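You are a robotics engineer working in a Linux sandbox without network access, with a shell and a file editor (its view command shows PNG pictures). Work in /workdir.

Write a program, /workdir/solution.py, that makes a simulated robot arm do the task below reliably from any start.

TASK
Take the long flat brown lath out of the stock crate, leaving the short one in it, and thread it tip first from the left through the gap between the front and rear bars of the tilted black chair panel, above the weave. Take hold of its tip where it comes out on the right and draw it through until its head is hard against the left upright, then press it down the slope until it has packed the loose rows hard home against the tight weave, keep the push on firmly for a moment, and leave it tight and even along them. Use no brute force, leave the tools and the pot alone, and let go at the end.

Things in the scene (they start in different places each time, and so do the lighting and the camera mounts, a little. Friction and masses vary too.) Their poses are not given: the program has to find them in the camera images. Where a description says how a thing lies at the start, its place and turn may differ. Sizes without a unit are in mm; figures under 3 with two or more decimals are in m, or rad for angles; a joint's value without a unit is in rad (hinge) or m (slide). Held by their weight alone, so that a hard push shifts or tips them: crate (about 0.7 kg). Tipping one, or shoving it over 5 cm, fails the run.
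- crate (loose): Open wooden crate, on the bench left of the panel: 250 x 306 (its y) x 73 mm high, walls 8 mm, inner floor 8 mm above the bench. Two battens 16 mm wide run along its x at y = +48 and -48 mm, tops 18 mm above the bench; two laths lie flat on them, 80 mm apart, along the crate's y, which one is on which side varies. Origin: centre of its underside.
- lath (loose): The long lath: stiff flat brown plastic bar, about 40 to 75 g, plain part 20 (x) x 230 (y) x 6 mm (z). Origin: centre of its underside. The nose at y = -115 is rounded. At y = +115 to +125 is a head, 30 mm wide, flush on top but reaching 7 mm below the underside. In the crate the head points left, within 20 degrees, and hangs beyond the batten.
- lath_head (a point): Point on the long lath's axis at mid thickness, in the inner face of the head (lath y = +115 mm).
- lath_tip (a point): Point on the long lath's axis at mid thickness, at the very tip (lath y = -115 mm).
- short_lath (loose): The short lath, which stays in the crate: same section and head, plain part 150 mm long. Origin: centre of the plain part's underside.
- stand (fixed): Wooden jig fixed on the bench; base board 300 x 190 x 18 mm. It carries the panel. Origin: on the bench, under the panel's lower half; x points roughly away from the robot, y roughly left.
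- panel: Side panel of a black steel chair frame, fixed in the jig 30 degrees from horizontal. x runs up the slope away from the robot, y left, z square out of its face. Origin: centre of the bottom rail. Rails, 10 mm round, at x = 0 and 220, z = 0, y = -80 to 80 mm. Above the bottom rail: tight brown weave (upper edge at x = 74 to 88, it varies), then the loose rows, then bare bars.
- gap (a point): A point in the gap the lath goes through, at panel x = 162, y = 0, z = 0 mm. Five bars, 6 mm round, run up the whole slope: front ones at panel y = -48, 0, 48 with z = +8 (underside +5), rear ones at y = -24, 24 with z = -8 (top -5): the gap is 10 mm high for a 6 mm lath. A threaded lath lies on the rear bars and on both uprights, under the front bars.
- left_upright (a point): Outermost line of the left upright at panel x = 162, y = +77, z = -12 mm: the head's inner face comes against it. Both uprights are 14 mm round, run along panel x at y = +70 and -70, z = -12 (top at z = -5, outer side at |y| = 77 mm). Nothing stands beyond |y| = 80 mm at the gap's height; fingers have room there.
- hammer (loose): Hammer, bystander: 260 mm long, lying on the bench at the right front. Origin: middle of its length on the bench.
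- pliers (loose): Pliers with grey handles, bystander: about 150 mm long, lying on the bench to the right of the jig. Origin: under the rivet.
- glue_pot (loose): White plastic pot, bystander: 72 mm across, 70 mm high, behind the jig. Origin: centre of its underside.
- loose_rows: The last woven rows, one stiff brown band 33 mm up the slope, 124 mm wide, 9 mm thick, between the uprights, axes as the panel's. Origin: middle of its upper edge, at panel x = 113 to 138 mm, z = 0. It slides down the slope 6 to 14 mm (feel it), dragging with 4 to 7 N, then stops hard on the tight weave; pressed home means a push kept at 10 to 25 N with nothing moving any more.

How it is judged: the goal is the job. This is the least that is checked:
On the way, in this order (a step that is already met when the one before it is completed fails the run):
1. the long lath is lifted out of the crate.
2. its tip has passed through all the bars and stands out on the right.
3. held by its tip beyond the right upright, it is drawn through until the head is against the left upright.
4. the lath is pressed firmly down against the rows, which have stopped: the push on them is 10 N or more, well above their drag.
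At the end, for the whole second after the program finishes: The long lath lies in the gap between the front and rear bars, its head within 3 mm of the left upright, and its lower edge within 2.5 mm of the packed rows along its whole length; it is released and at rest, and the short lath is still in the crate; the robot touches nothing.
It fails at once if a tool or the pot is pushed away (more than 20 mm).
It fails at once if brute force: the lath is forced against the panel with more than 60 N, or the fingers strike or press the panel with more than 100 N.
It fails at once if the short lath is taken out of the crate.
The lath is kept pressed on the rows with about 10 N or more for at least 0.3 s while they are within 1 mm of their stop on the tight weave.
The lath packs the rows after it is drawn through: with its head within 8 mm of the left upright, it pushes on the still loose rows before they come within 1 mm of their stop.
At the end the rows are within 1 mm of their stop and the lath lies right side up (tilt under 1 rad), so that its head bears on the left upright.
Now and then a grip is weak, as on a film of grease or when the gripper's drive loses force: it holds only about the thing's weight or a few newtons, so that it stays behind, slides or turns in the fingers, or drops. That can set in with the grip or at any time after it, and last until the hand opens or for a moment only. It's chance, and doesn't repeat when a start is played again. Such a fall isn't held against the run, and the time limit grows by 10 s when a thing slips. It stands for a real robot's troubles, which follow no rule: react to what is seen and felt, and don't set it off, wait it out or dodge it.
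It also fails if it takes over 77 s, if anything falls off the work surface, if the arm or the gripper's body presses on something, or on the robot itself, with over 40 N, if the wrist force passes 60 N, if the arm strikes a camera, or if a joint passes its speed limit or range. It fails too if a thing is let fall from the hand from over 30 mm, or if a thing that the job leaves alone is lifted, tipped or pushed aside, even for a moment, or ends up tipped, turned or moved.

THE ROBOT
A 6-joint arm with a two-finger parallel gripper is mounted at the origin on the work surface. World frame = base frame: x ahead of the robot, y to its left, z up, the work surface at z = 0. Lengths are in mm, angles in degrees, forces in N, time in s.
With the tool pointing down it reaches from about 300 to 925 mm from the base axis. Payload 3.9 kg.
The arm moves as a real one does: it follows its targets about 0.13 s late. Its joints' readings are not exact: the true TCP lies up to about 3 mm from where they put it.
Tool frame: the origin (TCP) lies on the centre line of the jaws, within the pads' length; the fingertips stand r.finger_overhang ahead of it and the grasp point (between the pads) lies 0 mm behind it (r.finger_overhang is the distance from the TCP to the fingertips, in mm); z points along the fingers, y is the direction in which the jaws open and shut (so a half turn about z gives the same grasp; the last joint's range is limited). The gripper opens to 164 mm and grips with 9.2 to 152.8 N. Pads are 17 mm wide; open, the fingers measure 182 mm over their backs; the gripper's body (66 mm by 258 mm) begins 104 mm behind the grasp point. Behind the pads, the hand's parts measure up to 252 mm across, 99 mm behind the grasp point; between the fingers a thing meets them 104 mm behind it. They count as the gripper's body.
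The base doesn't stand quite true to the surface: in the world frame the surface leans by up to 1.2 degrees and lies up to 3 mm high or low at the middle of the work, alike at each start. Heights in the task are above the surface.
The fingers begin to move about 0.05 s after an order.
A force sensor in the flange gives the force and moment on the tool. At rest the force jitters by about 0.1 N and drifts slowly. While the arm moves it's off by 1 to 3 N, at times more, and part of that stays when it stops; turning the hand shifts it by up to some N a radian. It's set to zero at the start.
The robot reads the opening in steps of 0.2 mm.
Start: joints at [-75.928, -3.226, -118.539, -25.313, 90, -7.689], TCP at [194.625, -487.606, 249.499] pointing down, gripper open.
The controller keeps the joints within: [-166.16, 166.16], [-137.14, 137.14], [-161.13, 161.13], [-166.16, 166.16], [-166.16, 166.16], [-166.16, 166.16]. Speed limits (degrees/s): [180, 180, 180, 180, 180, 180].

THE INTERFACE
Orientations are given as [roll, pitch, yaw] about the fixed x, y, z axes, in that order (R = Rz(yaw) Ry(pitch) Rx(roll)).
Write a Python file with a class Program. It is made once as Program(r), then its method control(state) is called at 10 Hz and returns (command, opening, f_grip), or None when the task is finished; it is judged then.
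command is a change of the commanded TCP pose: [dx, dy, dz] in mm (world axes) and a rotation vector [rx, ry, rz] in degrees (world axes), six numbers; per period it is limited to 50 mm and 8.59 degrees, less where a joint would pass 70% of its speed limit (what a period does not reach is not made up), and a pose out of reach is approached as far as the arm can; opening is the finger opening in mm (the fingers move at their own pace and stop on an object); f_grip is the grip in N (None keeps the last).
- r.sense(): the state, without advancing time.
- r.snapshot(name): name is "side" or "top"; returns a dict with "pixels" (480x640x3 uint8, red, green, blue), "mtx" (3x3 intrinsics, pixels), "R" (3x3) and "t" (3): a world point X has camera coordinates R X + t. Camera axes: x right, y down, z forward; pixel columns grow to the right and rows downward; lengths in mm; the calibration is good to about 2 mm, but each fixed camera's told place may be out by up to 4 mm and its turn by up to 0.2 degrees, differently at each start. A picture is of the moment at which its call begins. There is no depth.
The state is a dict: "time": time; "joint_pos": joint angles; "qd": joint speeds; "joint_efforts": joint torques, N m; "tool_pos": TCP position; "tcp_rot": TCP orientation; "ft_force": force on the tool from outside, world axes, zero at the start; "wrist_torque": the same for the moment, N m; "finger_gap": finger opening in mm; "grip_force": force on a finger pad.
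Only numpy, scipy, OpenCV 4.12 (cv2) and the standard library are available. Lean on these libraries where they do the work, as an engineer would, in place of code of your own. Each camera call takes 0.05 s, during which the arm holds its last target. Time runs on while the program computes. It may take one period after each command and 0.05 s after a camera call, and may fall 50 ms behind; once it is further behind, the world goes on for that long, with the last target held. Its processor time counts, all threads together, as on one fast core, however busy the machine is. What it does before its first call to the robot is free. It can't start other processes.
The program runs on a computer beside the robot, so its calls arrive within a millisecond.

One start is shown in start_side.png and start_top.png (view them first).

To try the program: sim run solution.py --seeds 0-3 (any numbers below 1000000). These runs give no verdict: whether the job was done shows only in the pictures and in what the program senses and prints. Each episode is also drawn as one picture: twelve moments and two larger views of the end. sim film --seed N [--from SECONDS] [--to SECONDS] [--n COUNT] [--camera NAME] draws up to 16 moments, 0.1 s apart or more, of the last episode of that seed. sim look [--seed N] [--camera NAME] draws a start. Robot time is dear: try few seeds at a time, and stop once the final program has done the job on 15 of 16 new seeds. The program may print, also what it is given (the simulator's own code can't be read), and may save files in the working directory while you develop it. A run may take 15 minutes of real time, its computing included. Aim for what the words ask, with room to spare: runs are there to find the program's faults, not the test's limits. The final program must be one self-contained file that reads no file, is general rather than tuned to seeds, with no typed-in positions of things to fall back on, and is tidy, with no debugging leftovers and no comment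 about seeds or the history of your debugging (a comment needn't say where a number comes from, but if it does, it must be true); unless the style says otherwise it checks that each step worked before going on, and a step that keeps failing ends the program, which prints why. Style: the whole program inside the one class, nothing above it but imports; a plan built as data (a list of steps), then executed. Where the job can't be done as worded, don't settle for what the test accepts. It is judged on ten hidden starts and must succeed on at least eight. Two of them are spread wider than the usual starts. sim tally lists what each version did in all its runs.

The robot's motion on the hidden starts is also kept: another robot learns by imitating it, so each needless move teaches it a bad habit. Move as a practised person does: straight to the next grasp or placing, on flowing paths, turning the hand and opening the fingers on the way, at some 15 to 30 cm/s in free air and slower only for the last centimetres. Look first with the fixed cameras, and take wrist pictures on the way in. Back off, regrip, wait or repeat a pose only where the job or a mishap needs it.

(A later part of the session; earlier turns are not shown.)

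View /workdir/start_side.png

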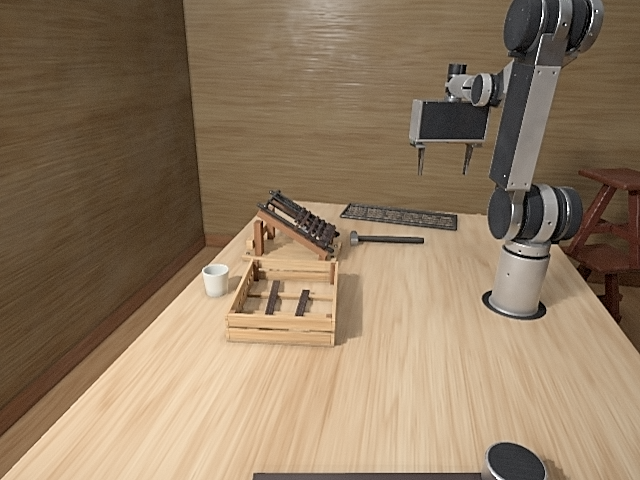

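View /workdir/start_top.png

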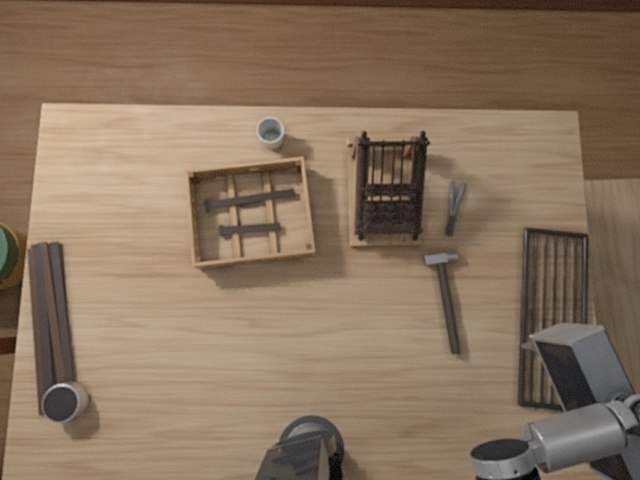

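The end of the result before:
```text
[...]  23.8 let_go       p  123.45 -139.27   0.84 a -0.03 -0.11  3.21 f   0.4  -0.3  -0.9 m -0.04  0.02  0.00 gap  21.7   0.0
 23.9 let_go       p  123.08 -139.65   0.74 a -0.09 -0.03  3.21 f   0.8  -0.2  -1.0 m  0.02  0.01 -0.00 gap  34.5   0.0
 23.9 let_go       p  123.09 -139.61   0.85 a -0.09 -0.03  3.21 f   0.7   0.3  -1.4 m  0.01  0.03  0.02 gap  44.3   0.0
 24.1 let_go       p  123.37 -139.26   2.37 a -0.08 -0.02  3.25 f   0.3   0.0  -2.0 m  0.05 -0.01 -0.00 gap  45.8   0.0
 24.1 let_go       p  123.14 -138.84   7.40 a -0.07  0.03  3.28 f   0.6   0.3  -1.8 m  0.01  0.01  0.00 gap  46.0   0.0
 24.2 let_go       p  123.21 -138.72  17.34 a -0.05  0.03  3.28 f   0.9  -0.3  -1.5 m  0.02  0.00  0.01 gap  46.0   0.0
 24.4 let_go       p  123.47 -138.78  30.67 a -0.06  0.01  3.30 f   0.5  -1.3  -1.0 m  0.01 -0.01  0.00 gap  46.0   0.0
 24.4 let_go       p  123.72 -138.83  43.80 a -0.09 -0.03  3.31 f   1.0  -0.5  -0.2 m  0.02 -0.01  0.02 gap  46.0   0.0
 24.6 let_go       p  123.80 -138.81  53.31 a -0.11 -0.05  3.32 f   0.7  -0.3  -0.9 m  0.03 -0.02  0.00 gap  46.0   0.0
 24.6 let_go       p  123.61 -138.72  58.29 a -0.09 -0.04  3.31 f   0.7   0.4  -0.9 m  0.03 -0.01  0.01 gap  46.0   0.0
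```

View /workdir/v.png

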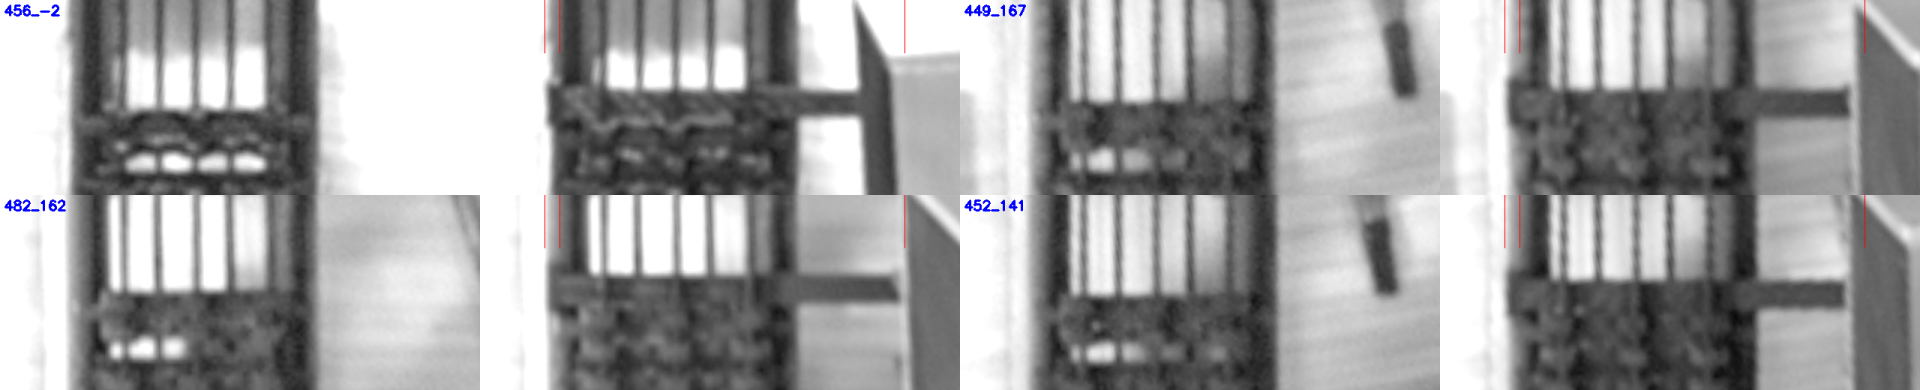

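```bash
cd /workdir; for f in d/log_452_141 d/log_482_162 d/log_449_167; do echo; awk '$2=="lay_on_rows" && NR%2==0 || $2=="draw" && NR%3==0 || $2=="press"{print}' $f.txt; done
```

```text

 13.7 lay_on_rows  p  147.06   94.94   4.27 a -0.03 -0.01  0.01 f   0.3   0.1  -0.1 m  0.00 -0.01  0.01 gap  18.2 150.0
 13.8 lay_on_rows  p  144.89   94.89   4.49 a -0.03 -0.08  0.01 f   0.8  -0.7  -0.2 m -0.00 -0.03  0.00 gap  18.2 150.0
 14.1 lay_on_rows  p  139.79   94.85   3.57 a -0.03 -0.02 -0.00 f   0.5   0.1  -0.2 m -0.00  0.03 -0.01 gap  18.2 150.0
 14.2 lay_on_rows  p  138.25   94.83   3.26 a -0.04 -0.00 -0.00 f   0.9   0.0  -0.3 m  0.00  0.02 -0.01 gap  18.2 150.0
 17.1 draw         p  138.12  -98.15   2.26 a -0.03  0.00  0.00 f  -0.5   0.3   0.3 m  0.05  0.11  0.03 gap  18.2 150.0
 17.4 draw         p  137.95 -106.10   2.34 a -0.04  0.04  0.01 f  -0.4   0.9  -1.4 m  0.07  0.08  0.02 gap  18.2 150.0
 17.8 draw         p  138.08 -118.35   2.64 a -0.04  0.01 -0.01 f  -0.9   0.6  -1.4 m  0.03  0.09  0.03 gap  18.2 150.0
 18.1 draw         p  138.16 -129.22   2.77 a -0.05 -0.00 -0.01 f   0.2   0.2  -0.7 m -0.02  0.09  0.04 gap  18.2 150.0
 18.4 draw         p  138.24 -133.72   2.85 a -0.04 -0.01  0.00 f   0.1   0.6  -0.8 m -0.00  0.09  0.03 gap  18.2 150.0
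 18.6 draw         p  138.36 -136.55   2.91 a -0.01 -0.03  0.01 f  -0.4   2.6  -1.0 m  0.50  0.12  0.04 gap  18.2 150.0
 18.9 press        p  138.52 -136.80   2.57 a  0.24 -0.08  0.04 f  -0.4   9.3  -1.5 m  2.29  0.16  0.05 gap  18.2 150.0
 18.9 press        p  138.46 -136.85   2.38 a  0.34 -0.09  0.05 f  -0.5  11.5  -1.6 m  2.77  0.13  0.04 gap  18.2 150.0
 19.1 press        p  138.39 -136.90   2.31 a  0.36 -0.11  0.06 f  -0.2  11.4  -1.3 m  2.83  0.06  0.03 gap  18.2 150.0
 19.1 press        p  138.04 -136.84   2.49 a  0.33 -0.15  0.06 f   0.2   8.9  -1.3 m  2.16 -0.06 -0.09 gap  18.2 150.0
 19.2 press        p  137.36 -136.77   2.62 a  0.29 -0.18  0.05 f   1.0   7.4  -1.3 m  1.78 -0.26 -0.24 gap  18.2 150.0
 19.4 press        p  136.60 -136.68   2.74 a  0.25 -0.19  0.04 f   2.0   6.1  -1.4 m  1.53 -0.47 -0.38 gap  18.2 150.1
 19.4 press        p  135.84 -136.67   2.87 a  0.22 -0.21 -0.01 f   2.9   5.9  -1.7 m  1.38 -0.64 -0.51 gap  18.2 150.2
 19.6 press        p  135.06 -136.65   2.95 a  0.20 -0.22 -0.08 f   3.0   5.6  -1.5 m  1.40 -0.82 -0.63 gap  18.2 150.3
 19.6 press        p  134.32 -136.65   3.01 a  0.18 -0.23 -0.15 f   5.2   5.8  -1.9 m  1.46 -1.39 -0.70 gap  18.2 150.4
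 19.8 press        p  134.04 -136.65   3.27 a  0.15 -0.30 -0.21 f   6.9   4.8  -2.9 m  1.23 -1.82 -0.74 gap  18.2 150.4
 19.9 press        p  133.40 -136.64   3.29 a  0.14 -0.31 -0.26 f   7.3   4.3  -3.0 m  1.13 -1.95 -0.82 gap  18.2 150.6
 19.9 press        p  132.90 -136.62   3.33 a  0.14 -0.33 -0.29 f   8.2   4.6  -3.3 m  1.11 -2.09 -0.92 gap  18.2 150.7
 20.1 press        p  132.41 -136.58   3.34 a  0.14 -0.34 -0.31 f   8.3   4.2  -2.8 m  1.08 -2.21 -0.99 gap  18.2 150.8
 20.1 press        p  132.05 -136.58   3.39 a  0.14 -0.36 -0.31 f   8.6   4.3  -2.9 m  1.08 -2.33 -1.09 gap  18.2 150.9
 20.2 press        p  131.61 -136.53   3.39 a  0.14 -0.38 -0.31 f   9.2   4.5  -2.3 m  1.09 -2.43 -1.17 gap  18.2 151.1
 20.4 press        p  131.17 -136.55   3.40 a  0.13 -0.38 -0.33 f   9.4   4.0  -2.4 m  1.08 -2.54 -1.24 gap  18.2 151.2
 20.4 press        p  130.84 -136.55   3.42 a  0.14 -0.40 -0.35 f   9.7   4.2  -2.1 m  1.07 -2.61 -1.31 gap  18.2 151.4
 20.6 press        p  130.44 -136.52   3.43 a  0.14 -0.41 -0.37 f  10.1   4.0  -2.3 m  1.10 -2.71 -1.36 gap  18.2 151.5
 20.6 press        p  129.35 -136.53   3.13 a  0.14 -0.33 -0.34 f   6.0   3.2  -1.2 m  0.81 -1.59 -0.64 gap  18.2 150.4
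 20.8 press        p  128.88 -136.55   3.12 a  0.13 -0.33 -0.36 f   6.6   4.2  -1.0 m  1.06 -1.75 -0.74 gap  18.2 150.5
 20.9 press        p  128.33 -136.60   3.11 a  0.12 -0.33 -0.39 f   7.3   4.3  -1.1 m  1.17 -1.90 -0.84 gap  18.2 150.6
 20.9 press        p  127.84 -136.60   3.17 a  0.12 -0.35 -0.40 f   7.5   4.1  -1.1 m  1.10 -1.88 -0.76 gap  18.2 150.6
 21.1 press        p  127.03 -136.62   3.07 a  0.12 -0.32 -0.34 f   6.3   4.8  -1.0 m  1.07 -1.60 -0.66 gap  18.2 150.4
 21.1 press        p  126.27 -136.60   3.01 a  0.11 -0.30 -0.29 f   5.8   4.2  -1.0 m  1.12 -1.50 -0.58 gap  18.2 150.3
 21.2 press        p  125.59 -136.63   2.98 a  0.10 -0.29 -0.24 f   5.4   4.5  -0.8 m  1.16 -1.43 -0.54 gap  18.2 150.3
 21.4 press        p  124.84 -136.61   2.95 a  0.10 -0.28 -0.19 f   5.4   4.4  -0.8 m  1.13 -1.37 -0.49 gap  18.2 150.2
 21.4 press        p  124.11 -136.59   2.94 a  0.10 -0.27 -0.13 f   5.3   3.9  -0.7 m  1.10 -1.36 -0.50 gap  18.2 150.2
 21.6 press        p  123.42 -136.58   2.94 a  0.09 -0.27 -0.07 f   5.6   4.1  -0.8 m  1.06 -1.35 -0.48 gap  18.2 150.2
 21.6 press        p  123.10 -136.61   3.10 a  0.09 -0.32 -0.01 f   7.8   3.3  -1.5 m  0.93 -2.01 -0.58 gap  18.2 150.3
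 21.8 press        p  122.90 -136.61   3.26 a  0.10 -0.38  0.07 f   9.9   3.2  -2.3 m  0.83 -2.60 -0.71 gap  18.2 150.4
 21.9 press        p  122.77 -136.63   3.44 a  0.10 -0.44  0.20 f  12.1   2.7  -3.2 m  0.78 -3.13 -0.86 gap  18.2 150.6
 21.9 press        p  122.69 -136.57   3.51 a  0.12 -0.48  0.37 f  13.8   2.8  -4.0 m  0.78 -3.57 -1.02 gap  18.2 150.8
 22.1 press        p  122.68 -136.66   3.63 a  0.13 -0.53  0.58 f  15.1   2.6  -4.3 m  0.81 -3.90 -1.17 gap  18.2 151.1
 22.1 press        p  122.75 -136.59   3.66 a  0.14 -0.57  0.82 f  15.9   3.4  -3.5 m  0.87 -4.14 -1.36 gap  18.2 151.5
 22.2 press        p  122.81 -136.62   3.68 a  0.16 -0.60  1.05 f  16.5   3.7  -3.4 m  0.95 -4.32 -1.50 gap  18.2 151.8
 22.4 press        p  122.90 -136.63   3.68 a  0.16 -0.62  1.27 f  17.1   3.8  -3.4 m  0.96 -4.50 -1.62 gap  18.2 152.1
 22.4 press        p  122.99 -136.58   3.72 a  0.16 -0.64  1.47 f  17.8   3.6  -3.2 m  0.93 -4.69 -1.75 gap  18.2 152.4
 22.6 press        p  123.07 -136.60   3.73 a  0.17 -0.66  1.64 f  18.7   2.9  -3.8 m  0.86 -4.96 -1.83 gap  18.2 152.7
 22.6 press        p  123.12 -136.56   3.74 a  0.17 -0.67  1.80 f  19.4   2.6  -3.4 m  0.75 -5.21 -1.94 gap  18.2 153.0
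 22.8 press        p  123.11 -136.58   3.72 a  0.17 -0.67  1.95 f  20.7   2.3  -3.4 m  0.65 -5.49 -2.06 gap  18.2 153.4
 22.9 press        p  123.26 -136.60   3.77 a  0.17 -0.69  2.12 f  21.0   2.5  -3.7 m  0.69 -5.62 -2.14 gap  18.2 153.7
 22.9 press        p  123.48 -136.55   3.79 a  0.19 -0.71  2.29 f  20.3   4.1  -3.7 m  0.99 -5.33 -2.19 gap  18.2 153.8
 23.1 press        p  123.60 -136.59   3.74 a  0.20 -0.71  2.43 f  19.5   4.5  -2.9 m  1.17 -5.22 -2.27 gap  18.2 154.1
 23.1 press        p  123.71 -136.59   3.67 a  0.21 -0.71  2.52 f  19.3   5.0  -2.4 m  1.35 -5.10 -2.32 gap  18.2 154.3
 23.2 press        p  123.70 -136.63   3.59 a  0.22 -0.70  2.56 f  19.0   5.9  -2.2 m  1.51 -4.99 -2.31 gap  18.2 154.3
 23.4 press        p  123.74 -136.59   3.55 a  0.24 -0.70  2.57 f  18.5   6.3  -1.9 m  1.63 -4.89 -2.32 gap  18.2 154.3
 23.4 press        p  123.76 -136.56   3.51 a  0.24 -0.69  2.58 f  18.1   5.9  -1.8 m  1.55 -4.83 -2.31 gap  18.2 154.3
 23.6 press        p  123.87 -136.52   3.53 a  0.24 -0.70  2.59 f  17.5   4.7  -1.8 m  1.22 -4.69 -2.29 gap  18.2 154.2
 23.6 press        p  123.88 -136.56   3.51 a  0.23 -0.69  2.57 f  17.5   4.7  -1.7 m  1.14 -4.62 -2.27 gap  18.2 154.1
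 23.8 press        p  123.86 -136.53   3.48 a  0.22 -0.69  2.52 f  17.6   4.2  -1.3 m  1.12 -4.58 -2.24 gap  18.2 154.0

 13.2 lay_on_rows  p  150.09   95.03   2.95 a -0.03  0.01  0.00 f   0.1   0.3  -0.2 m -0.01  0.01  0.01 gap  18.2 150.0
 13.4 lay_on_rows  p  150.28   94.66   3.28 a -0.05 -0.07  0.02 f   0.5   0.3  -0.1 m -0.01 -0.07  0.00 gap  18.2 150.0
 13.7 lay_on_rows  p  145.53   94.76   2.74 a -0.05 -0.06  0.02 f   0.8   0.4  -0.7 m -0.00  0.01  0.01 gap  18.2 150.0
 13.8 lay_on_rows  p  141.69   94.80   2.08 a -0.04 -0.01 -0.00 f   0.2  -0.4   0.0 m -0.01  0.02  0.01 gap  18.2 150.0
 14.1 lay_on_rows  p  141.20   94.83   1.97 a -0.03 -0.00  0.00 f   0.8   0.1   0.4 m -0.03 -0.04  0.02 gap  21.5   0.0
 16.9 draw         p  141.21  -98.20   1.00 a -0.04 -0.00  0.01 f  -0.8   0.1  -0.1 m  0.06  0.09  0.03 gap  18.2 150.0
 17.1 draw         p  141.43 -106.15   1.57 a -0.07 -0.00  0.03 f  -0.0   0.6  -1.0 m  0.01  0.04  0.01 gap  18.2 150.0
 17.4 draw         p  141.09 -118.33   1.45 a -0.04  0.01 -0.01 f  -0.3   0.3  -1.4 m -0.00  0.05  0.03 gap  18.2 150.0
 17.8 draw         p  141.08 -129.78   1.43 a -0.04  0.01 -0.01 f   0.0   0.2  -0.9 m -0.02  0.05  0.03 gap  18.2 150.0
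 18.1 draw         p  141.07 -135.16   1.42 a -0.04  0.01 -0.00 f  -0.7   0.1  -0.9 m -0.02  0.07  0.01 gap  18.2 150.0
 18.4 press        p  141.26 -136.94   1.01 a  0.14 -0.03  0.02 f   0.2   6.5  -1.0 m  1.65  0.08  0.06 gap  18.2 150.0
 18.4 press        p  141.32 -137.07   0.87 a  0.23 -0.07  0.03 f  -0.1   8.7  -0.7 m  2.28  0.08  0.04 gap  18.2 150.0
 18.6 press        p  141.36 -137.09   0.88 a  0.28 -0.11  0.07 f   0.1   9.6  -0.9 m  2.60  0.04  0.02 gap  18.2 150.0
 18.6 press        p  140.90 -137.09   0.97 a  0.26 -0.13  0.08 f   0.9   8.3  -1.7 m  2.17 -0.15 -0.11 gap  18.2 150.0
 18.8 press        p  140.11 -137.00   1.07 a  0.23 -0.13  0.07 f   1.3   7.1  -1.6 m  1.81 -0.35 -0.27 gap  18.2 150.1
 18.9 press        p  139.47 -136.95   1.28 a  0.20 -0.16  0.06 f   3.6   6.3  -2.2 m  1.59 -0.97 -0.39 gap  18.2 150.1
 18.9 press        p  139.12 -136.93   1.55 a  0.17 -0.22  0.04 f   5.3   5.2  -3.1 m  1.29 -1.44 -0.47 gap  18.2 150.2
 19.1 press        p  138.53 -136.93   1.68 a  0.15 -0.25  0.04 f   6.0   4.7  -2.8 m  1.15 -1.62 -0.61 gap  18.2 150.3
 19.1 press        p  137.96 -136.91   1.76 a  0.14 -0.27  0.07 f   6.6   4.3  -2.9 m  1.07 -1.82 -0.75 gap  18.2 150.5
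 19.2 press        p  137.40 -136.88   1.79 a  0.13 -0.28  0.10 f   7.5   4.0  -2.2 m  1.02 -1.99 -0.88 gap  18.2 150.6
 19.4 press        p  137.00 -136.91   1.87 a  0.13 -0.31  0.12 f   7.9   4.0  -2.0 m  1.02 -2.15 -0.97 gap  18.2 150.8
 19.4 press        p  136.54 -136.89   1.91 a  0.13 -0.33  0.13 f   8.5   3.8  -2.0 m  1.01 -2.27 -1.08 gap  18.2 151.0
 19.6 press        p  136.12 -136.85   1.95 a  0.14 -0.35  0.13 f   9.1   3.9  -2.3 m  1.04 -2.38 -1.15 gap  18.2 151.1
 19.6 press        p  135.72 -136.83   1.97 a  0.14 -0.36  0.11 f   9.7   3.9  -1.9 m  1.05 -2.47 -1.23 gap  18.2 151.2
 19.8 press        p  135.36 -136.82   2.00 a  0.15 -0.38  0.08 f   9.8   4.4  -1.6 m  1.07 -2.55 -1.28 gap  18.2 151.4
 19.9 press        p  134.97 -136.83   1.99 a  0.15 -0.39  0.06 f  10.2   4.0  -2.0 m  1.06 -2.64 -1.34 gap  18.2 151.5
 19.9 press        p  134.01 -136.90   1.76 a  0.14 -0.32  0.14 f   5.6   3.8  -1.2 m  0.85 -1.55 -0.64 gap  18.2 150.4
 20.1 press        p  133.42 -136.93   1.72 a  0.14 -0.31  0.11 f   6.7   4.6  -0.7 m  1.10 -1.74 -0.74 gap  18.2 150.5
 20.1 press        p  132.84 -136.92   1.74 a  0.13 -0.31  0.08 f   6.7   4.5  -1.0 m  1.17 -1.88 -0.85 gap  18.2 150.6
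 20.2 press        p  132.28 -136.91   1.75 a  0.13 -0.31  0.07 f   6.5   4.0  -1.4 m  1.07 -1.78 -0.78 gap  18.2 150.5
 20.4 press        p  131.51 -136.94   1.68 a  0.12 -0.29  0.08 f   5.8   4.6  -0.9 m  1.11 -1.75 -0.78 gap  18.2 150.5
 20.4 press        p  130.83 -136.91   1.66 a  0.12 -0.28  0.08 f   5.9   4.1  -1.3 m  1.09 -1.72 -0.74 gap  18.2 150.5
 20.6 press        p  130.09 -136.91   1.61 a  0.11 -0.27  0.07 f   6.2   4.1  -1.2 m  1.08 -1.61 -0.65 gap  18.2 150.4
 20.6 press        p  129.43 -136.97   1.64 a  0.11 -0.28  0.06 f   6.2   4.1  -1.3 m  1.09 -1.66 -0.70 gap  18.2 150.4
 20.8 press        p  128.74 -136.96   1.62 a  0.11 -0.27  0.09 f   5.8   4.0  -0.9 m  1.08 -1.58 -0.64 gap  18.2 150.4
 20.9 press        p  128.05 -136.97   1.60 a  0.10 -0.26  0.12 f   5.8   4.0  -1.0 m  1.08 -1.54 -0.61 gap  18.2 150.3
 20.9 press        p  127.73 -136.92   1.74 a  0.11 -0.31  0.15 f   8.4   3.6  -2.1 m  0.93 -2.12 -0.67 gap  18.2 150.4
 21.1 press        p  127.52 -136.95   1.90 a  0.11 -0.36  0.20 f  10.2   2.8  -3.3 m  0.76 -2.69 -0.78 gap  18.2 150.5
 21.1 press        p  127.40 -136.92   2.02 a  0.12 -0.42  0.32 f  11.8   2.7  -3.7 m  0.67 -3.17 -0.89 gap  18.2 150.7
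 21.2 press        p  127.39 -136.92   2.15 a  0.12 -0.47  0.49 f  13.2   2.4  -3.9 m  0.65 -3.54 -1.06 gap  18.2 150.9
 21.4 press        p  127.36 -136.92   2.20 a  0.14 -0.51  0.68 f  14.2   2.7  -3.9 m  0.69 -3.85 -1.22 gap  18.2 151.2
 21.4 press        p  127.40 -136.96   2.25 a  0.15 -0.55  0.88 f  15.5   2.8  -3.7 m  0.72 -4.10 -1.34 gap  18.2 151.5
 21.6 press        p  127.45 -136.91   2.25 a  0.17 -0.58  1.08 f  15.9   3.3  -3.6 m  0.82 -4.25 -1.48 gap  18.2 151.8
 21.6 press        p  127.55 -136.91   2.26 a  0.17 -0.61  1.29 f  16.4   3.2  -3.5 m  0.87 -4.45 -1.58 gap  18.2 152.0
 21.8 press        p  127.64 -136.95   2.28 a  0.18 -0.63  1.47 f  17.2   3.7  -2.9 m  0.86 -4.60 -1.68 gap  18.2 152.3
 21.9 press        p  127.71 -136.92   2.28 a  0.18 -0.65  1.63 f  18.3   3.5  -3.0 m  0.85 -4.75 -1.78 gap  18.2 152.6
 21.9 press        p  127.78 -136.87   2.29 a  0.19 -0.67  1.79 f  19.0   3.0  -2.8 m  0.73 -5.05 -1.86 gap  18.2 152.8
 22.1 press        p  127.80 -136.90   2.29 a  0.19 -0.67  1.95 f  19.7   2.7  -3.3 m  0.61 -5.24 -1.99 gap  18.2 153.1
 22.1 press        p  127.86 -136.86   2.31 a  0.19 -0.68  2.11 f  20.9   1.7  -3.2 m  0.40 -5.58 -2.08 gap  18.2 153.4
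 22.2 press        p  128.00 -136.87   2.32 a  0.20 -0.70  2.27 f  20.7   2.9  -3.4 m  0.58 -5.60 -2.13 gap  18.2 153.6
 22.4 press        p  128.23 -136.86   2.32 a  0.21 -0.73  2.44 f  20.2   4.2  -2.7 m  0.97 -5.40 -2.14 gap  18.2 153.8
 22.4 press        p  128.43 -136.90   2.30 a  0.22 -0.74  2.59 f  19.7   5.0  -2.4 m  1.20 -5.35 -2.22 gap  18.2 154.0
 22.6 press        p  128.51 -136.91   2.23 a  0.24 -0.74  2.69 f  19.8   5.4  -2.6 m  1.40 -5.28 -2.27 gap  18.2 154.1
 22.6 press        p  128.57 -136.89   2.18 a  0.25 -0.74  2.76 f  19.6   5.8  -2.0 m  1.55 -5.21 -2.30 gap  18.2 154.3
 22.8 press        p  128.61 -136.88   2.14 a  0.26 -0.74  2.80 f  19.2   6.1  -2.2 m  1.49 -5.13 -2.31 gap  18.2 154.3
 22.9 press        p  128.73 -136.86   2.15 a  0.26 -0.74  2.84 f  18.7   5.4  -2.1 m  1.25 -4.98 -2.29 gap  18.2 154.3
 22.9 press        p  128.78 -136.83   2.13 a  0.25 -0.74  2.85 f  18.4   4.7  -2.0 m  1.12 -4.86 -2.29 gap  18.2 154.2
 23.1 press        p  128.85 -136.84   2.14 a  0.24 -0.73  2.86 f  18.0   4.3  -2.2 m  1.09 -4.80 -2.29 gap  18.2 154.2
 23.1 press        p  128.85 -136.83   2.08 a  0.24 -0.72  2.87 f  17.8   4.5  -2.2 m  1.08 -4.73 -2.28 gap  18.2 154.2
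 23.2 press        p  128.93 -136.82   2.10 a  0.23 -0.72  2.87 f  17.5   4.6  -1.9 m  1.07 -4.69 -2.29 gap  18.2 154.2
 23.4 press        p  128.85 -136.84   2.03 a  0.23 -0.71  2.83 f  17.5   4.3  -1.8 m  1.06 -4.65 -2.25 gap  18.2 154.1

 13.0 lay_on_rows  p  147.25   95.00   1.93 a -0.03 -0.02 -0.00 f  -0.1  -0.3   0.4 m -0.02  0.01 -0.00 gap  18.2 149.9
 13.2 lay_on_rows  p  146.39   94.92   1.99 a -0.03  0.00  0.00 f   0.6   0.1   0.5 m -0.01 -0.05 -0.00 gap  18.2 149.9
 13.4 lay_on_rows  p  142.24   94.84   1.46 a -0.04 -0.01  0.00 f   0.3  -0.3   0.0 m -0.02  0.02 -0.01 gap  18.2 149.9
 13.7 lay_on_rows  p  139.43   94.83   0.92 a -0.03  0.01 -0.00 f   0.2  -0.3  -0.0 m  0.00  0.01 -0.01 gap  18.2 149.9
 16.6 draw         p  139.17  -98.15  -0.11 a -0.03 -0.00  0.00 f  -0.5   0.0   0.2 m  0.04  0.10  0.01 gap  18.2 150.0
 16.9 draw         p  138.94 -106.03  -0.08 a -0.04  0.05  0.02 f  -0.1   0.5  -0.5 m  0.07  0.07  0.02 gap  18.2 150.0
 17.1 draw         p  139.10 -118.39   0.32 a -0.05  0.01 -0.01 f  -0.1   0.5  -0.7 m  0.03  0.09  0.02 gap  18.2 150.0
 17.4 draw         p  139.44 -129.78   0.76 a -0.07 -0.03  0.01 f   0.2   0.5  -1.2 m -0.03  0.06  0.03 gap  18.2 150.0
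 17.8 draw         p  139.25 -135.17   0.51 a -0.04 -0.01  0.00 f   0.4   0.4  -0.9 m  0.01  0.05  0.02 gap  18.2 150.0
 18.1 press        p  139.30 -137.06   0.11 a  0.13 -0.04  0.02 f   0.2   6.1  -0.7 m  1.53  0.10  0.05 gap  18.2 150.0
 18.1 press        p  139.28 -137.14  -0.05 a  0.23 -0.06  0.03 f   0.4   8.6  -1.1 m  2.16  0.08  0.01 gap  18.2 150.0
 18.2 press        p  139.24 -137.13  -0.16 a  0.28 -0.08  0.06 f   0.8   9.0  -0.9 m  2.38 -0.05 -0.00 gap  18.2 150.0
 18.4 press        p  138.81 -137.12  -0.06 a  0.27 -0.11  0.08 f   1.5   7.7  -1.9 m  2.05 -0.19 -0.16 gap  18.2 150.0
 18.4 press        p  138.12 -137.04   0.07 a  0.24 -0.13  0.09 f   1.7   6.9  -1.1 m  1.74 -0.41 -0.32 gap  18.2 150.1
 18.6 press        p  137.79 -137.07   0.37 a  0.20 -0.20  0.10 f   5.5   5.5  -3.1 m  1.45 -1.34 -0.38 gap  18.2 150.1
 18.6 press        p  137.13 -137.08   0.51 a  0.17 -0.22  0.08 f   6.0   4.8  -2.9 m  1.29 -1.52 -0.51 gap  18.2 150.2
 18.8 press        p  136.61 -137.04   0.59 a  0.16 -0.25  0.13 f   6.7   4.6  -2.7 m  1.22 -1.73 -0.69 gap  18.2 150.4
 18.9 press        p  136.10 -137.05   0.66 a  0.15 -0.28  0.18 f   7.4   4.7  -2.7 m  1.17 -1.94 -0.84 gap  18.2 150.6
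 18.9 press        p  135.66 -137.01   0.72 a  0.15 -0.30  0.23 f   8.4   4.3  -2.5 m  1.13 -2.12 -0.96 gap  18.2 150.8
 19.1 press        p  135.23 -136.98   0.76 a  0.15 -0.32  0.25 f   9.1   4.1  -2.5 m  1.11 -2.28 -1.06 gap  18.2 150.9
 19.1 press        p  134.84 -136.97   0.79 a  0.15 -0.34  0.27 f   9.3   4.5  -2.1 m  1.11 -2.38 -1.16 gap  18.2 151.1
 19.2 press        p  134.45 -137.01   0.82 a  0.15 -0.35  0.27 f   9.7   4.5  -2.3 m  1.08 -2.51 -1.23 gap  18.2 151.3
 19.4 press        p  134.10 -136.95   0.84 a  0.15 -0.37  0.26 f  10.1   4.5  -2.1 m  1.07 -2.59 -1.31 gap  18.2 151.4
 19.4 press        p  133.75 -136.95   0.88 a  0.15 -0.38  0.25 f  10.0   4.2  -2.1 m  1.04 -2.69 -1.35 gap  18.2 151.5
 19.6 press        p  133.39 -136.92   0.88 a  0.15 -0.39  0.22 f  10.6   4.6  -2.1 m  1.06 -2.76 -1.42 gap  18.2 151.7
 19.6 press        p  133.08 -136.91   0.90 a  0.15 -0.40  0.21 f  11.0   4.7  -2.0 m  1.04 -2.85 -1.48 gap  18.2 151.8
 19.8 press        p  132.07 -136.96   0.63 a  0.14 -0.32  0.23 f   6.2   3.4  -0.8 m  0.77 -1.60 -0.66 gap  18.2 150.4
 19.9 press        p  131.41 -136.95   0.53 a  0.14 -0.30  0.20 f   6.1   3.2  -0.8 m  0.85 -1.54 -0.61 gap  18.2 150.3
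 19.9 press        p  130.79 -137.00   0.51 a  0.13 -0.29  0.17 f   6.4   4.9  -0.7 m  1.12 -1.67 -0.72 gap  18.2 150.4
 20.1 press        p  130.31 -136.97   0.55 a  0.12 -0.30  0.20 f   7.4   4.5  -1.4 m  1.11 -1.88 -0.86 gap  18.2 150.6
 20.1 press        p  129.50 -137.00   0.49 a  0.12 -0.28  0.25 f   6.1   4.4  -0.8 m  1.07 -1.56 -0.63 gap  18.2 150.4
 20.2 press        p  128.80 -137.00   0.46 a  0.11 -0.27  0.28 f   5.9   4.3  -0.5 m  1.10 -1.44 -0.56 gap  18.2 150.3
 20.4 press        p  128.02 -136.99   0.40 a  0.11 -0.25  0.32 f   5.7   4.3  -0.5 m  1.12 -1.40 -0.53 gap  18.2 150.3
 20.4 press        p  127.33 -136.99   0.36 a  0.10 -0.24  0.39 f   6.1   4.7  -0.6 m  1.10 -1.39 -0.52 gap  18.2 150.2
 20.6 press        p  126.67 -137.03   0.38 a  0.09 -0.24  0.45 f   5.9   3.7  -0.4 m  1.09 -1.35 -0.51 gap  18.2 150.2
 20.6 press        p  125.97 -136.97   0.37 a  0.10 -0.24  0.54 f   5.5   4.2  -0.6 m  1.06 -1.31 -0.50 gap  18.2 150.2
 20.8 press        p  125.31 -137.00   0.38 a  0.09 -0.24  0.62 f   5.3   4.0  -0.6 m  1.02 -1.29 -0.49 gap  18.2 150.2
 20.9 press        p  124.78 -137.05   0.44 a  0.09 -0.26  0.69 f   7.3   3.4  -0.7 m  0.95 -1.78 -0.58 gap  18.2 150.3
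 20.9 press        p  124.61 -137.00   0.62 a  0.10 -0.32  0.77 f   8.9   3.4  -1.5 m  0.83 -2.34 -0.72 gap  18.2 150.4
 21.1 press        p  124.44 -137.02   0.82 a  0.10 -0.38  0.87 f  11.1   2.9  -2.5 m  0.75 -2.88 -0.87 gap  18.2 150.6
 21.1 press        p  124.39 -136.99   0.95 a  0.11 -0.43  1.01 f  12.5   2.7  -2.5 m  0.71 -3.33 -1.01 gap  18.2 150.8
 21.2 press        p  124.31 -137.01   1.01 a  0.12 -0.48  1.17 f  14.2   2.7  -3.5 m  0.68 -3.74 -1.16 gap  18.2 151.1
 21.4 press        p  124.32 -137.02   1.07 a  0.14 -0.51  1.36 f  15.2   2.8  -4.1 m  0.72 -4.02 -1.32 gap  18.2 151.4
 21.4 press        p  124.31 -137.04   1.08 a  0.15 -0.54  1.56 f  16.1   3.0  -4.1 m  0.78 -4.23 -1.46 gap  18.2 151.8
 21.6 press        p  124.39 -137.01   1.10 a  0.16 -0.57  1.76 f  16.5   3.6  -3.9 m  0.87 -4.37 -1.62 gap  18.2 152.1
 21.6 press        p  124.39 -137.02   1.05 a  0.17 -0.58  1.94 f  16.9   3.8  -3.5 m  0.90 -4.48 -1.76 gap  18.2 152.5
 21.8 press        p  124.41 -137.04   1.05 a  0.17 -0.59  2.09 f  17.4   3.9  -2.6 m  0.90 -4.60 -1.86 gap  18.2 152.8
 21.9 press        p  124.49 -136.99   1.06 a  0.18 -0.61  2.21 f  17.7   3.8  -2.7 m  0.91 -4.67 -1.94 gap  18.2 153.0
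 21.9 press        p  124.47 -137.03   1.02 a  0.18 -0.61  2.30 f  18.2   3.4  -2.7 m  0.86 -4.79 -2.01 gap  18.2 153.3
 22.1 press        p  124.53 -137.05   1.06 a  0.18 -0.62  2.38 f  19.1   3.4  -2.8 m  0.79 -4.92 -2.07 gap  18.2 153.5
 22.1 press        p  124.53 -137.08   1.05 a  0.17 -0.62  2.46 f  19.6   3.2  -3.1 m  0.73 -5.06 -2.13 gap  18.2 153.7
 22.2 press        p  124.50 -136.95   1.02 a  0.18 -0.62  2.56 f  20.0   3.3  -2.9 m  0.68 -5.18 -2.21 gap  18.2 153.9
 22.4 press        p  124.58 -137.04   1.06 a  0.18 -0.63  2.64 f  20.1   3.4  -3.5 m  0.72 -5.23 -2.25 gap  18.2 154.1
 22.4 press        p  124.70 -137.04   1.07 a  0.18 -0.64  2.73 f  18.8   4.5  -3.6 m  0.98 -4.96 -2.29 gap  18.2 154.2
 22.6 press        p  124.75 -136.99   0.97 a  0.20 -0.63  2.79 f  18.6   4.5  -2.8 m  1.15 -4.85 -2.29 gap  18.2 154.3
 22.6 press        p  124.77 -137.03   0.91 a  0.21 -0.63  2.79 f  18.0   5.2  -2.7 m  1.27 -4.76 -2.29 gap  18.2 154.3
 22.8 press        p  124.80 -137.04   0.86 a  0.21 -0.63  2.80 f  17.9   5.5  -2.3 m  1.37 -4.69 -2.29 gap  18.2 154.3
 22.9 press        p  124.78 -137.03   0.83 a  0.22 -0.63  2.79 f  17.6   5.8  -2.1 m  1.43 -4.66 -2.28 gap  18.2 154.3
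 22.9 press        p  124.82 -137.02   0.82 a  0.22 -0.63  2.77 f  17.8   5.9  -2.1 m  1.45 -4.65 -2.25 gap  18.2 154.2
 23.1 press        p  124.82 -137.00   0.81 a  0.21 -0.63  2.73 f  17.8   4.5  -1.6 m  1.08 -4.62 -2.22 gap  18.2 154.0
 23.1 press        p  124.80 -137.01   0.78 a  0.22 -0.62  2.68 f  17.5   3.6  -1.4 m  0.90 -4.50 -2.18 gap  18.2 153.9
```

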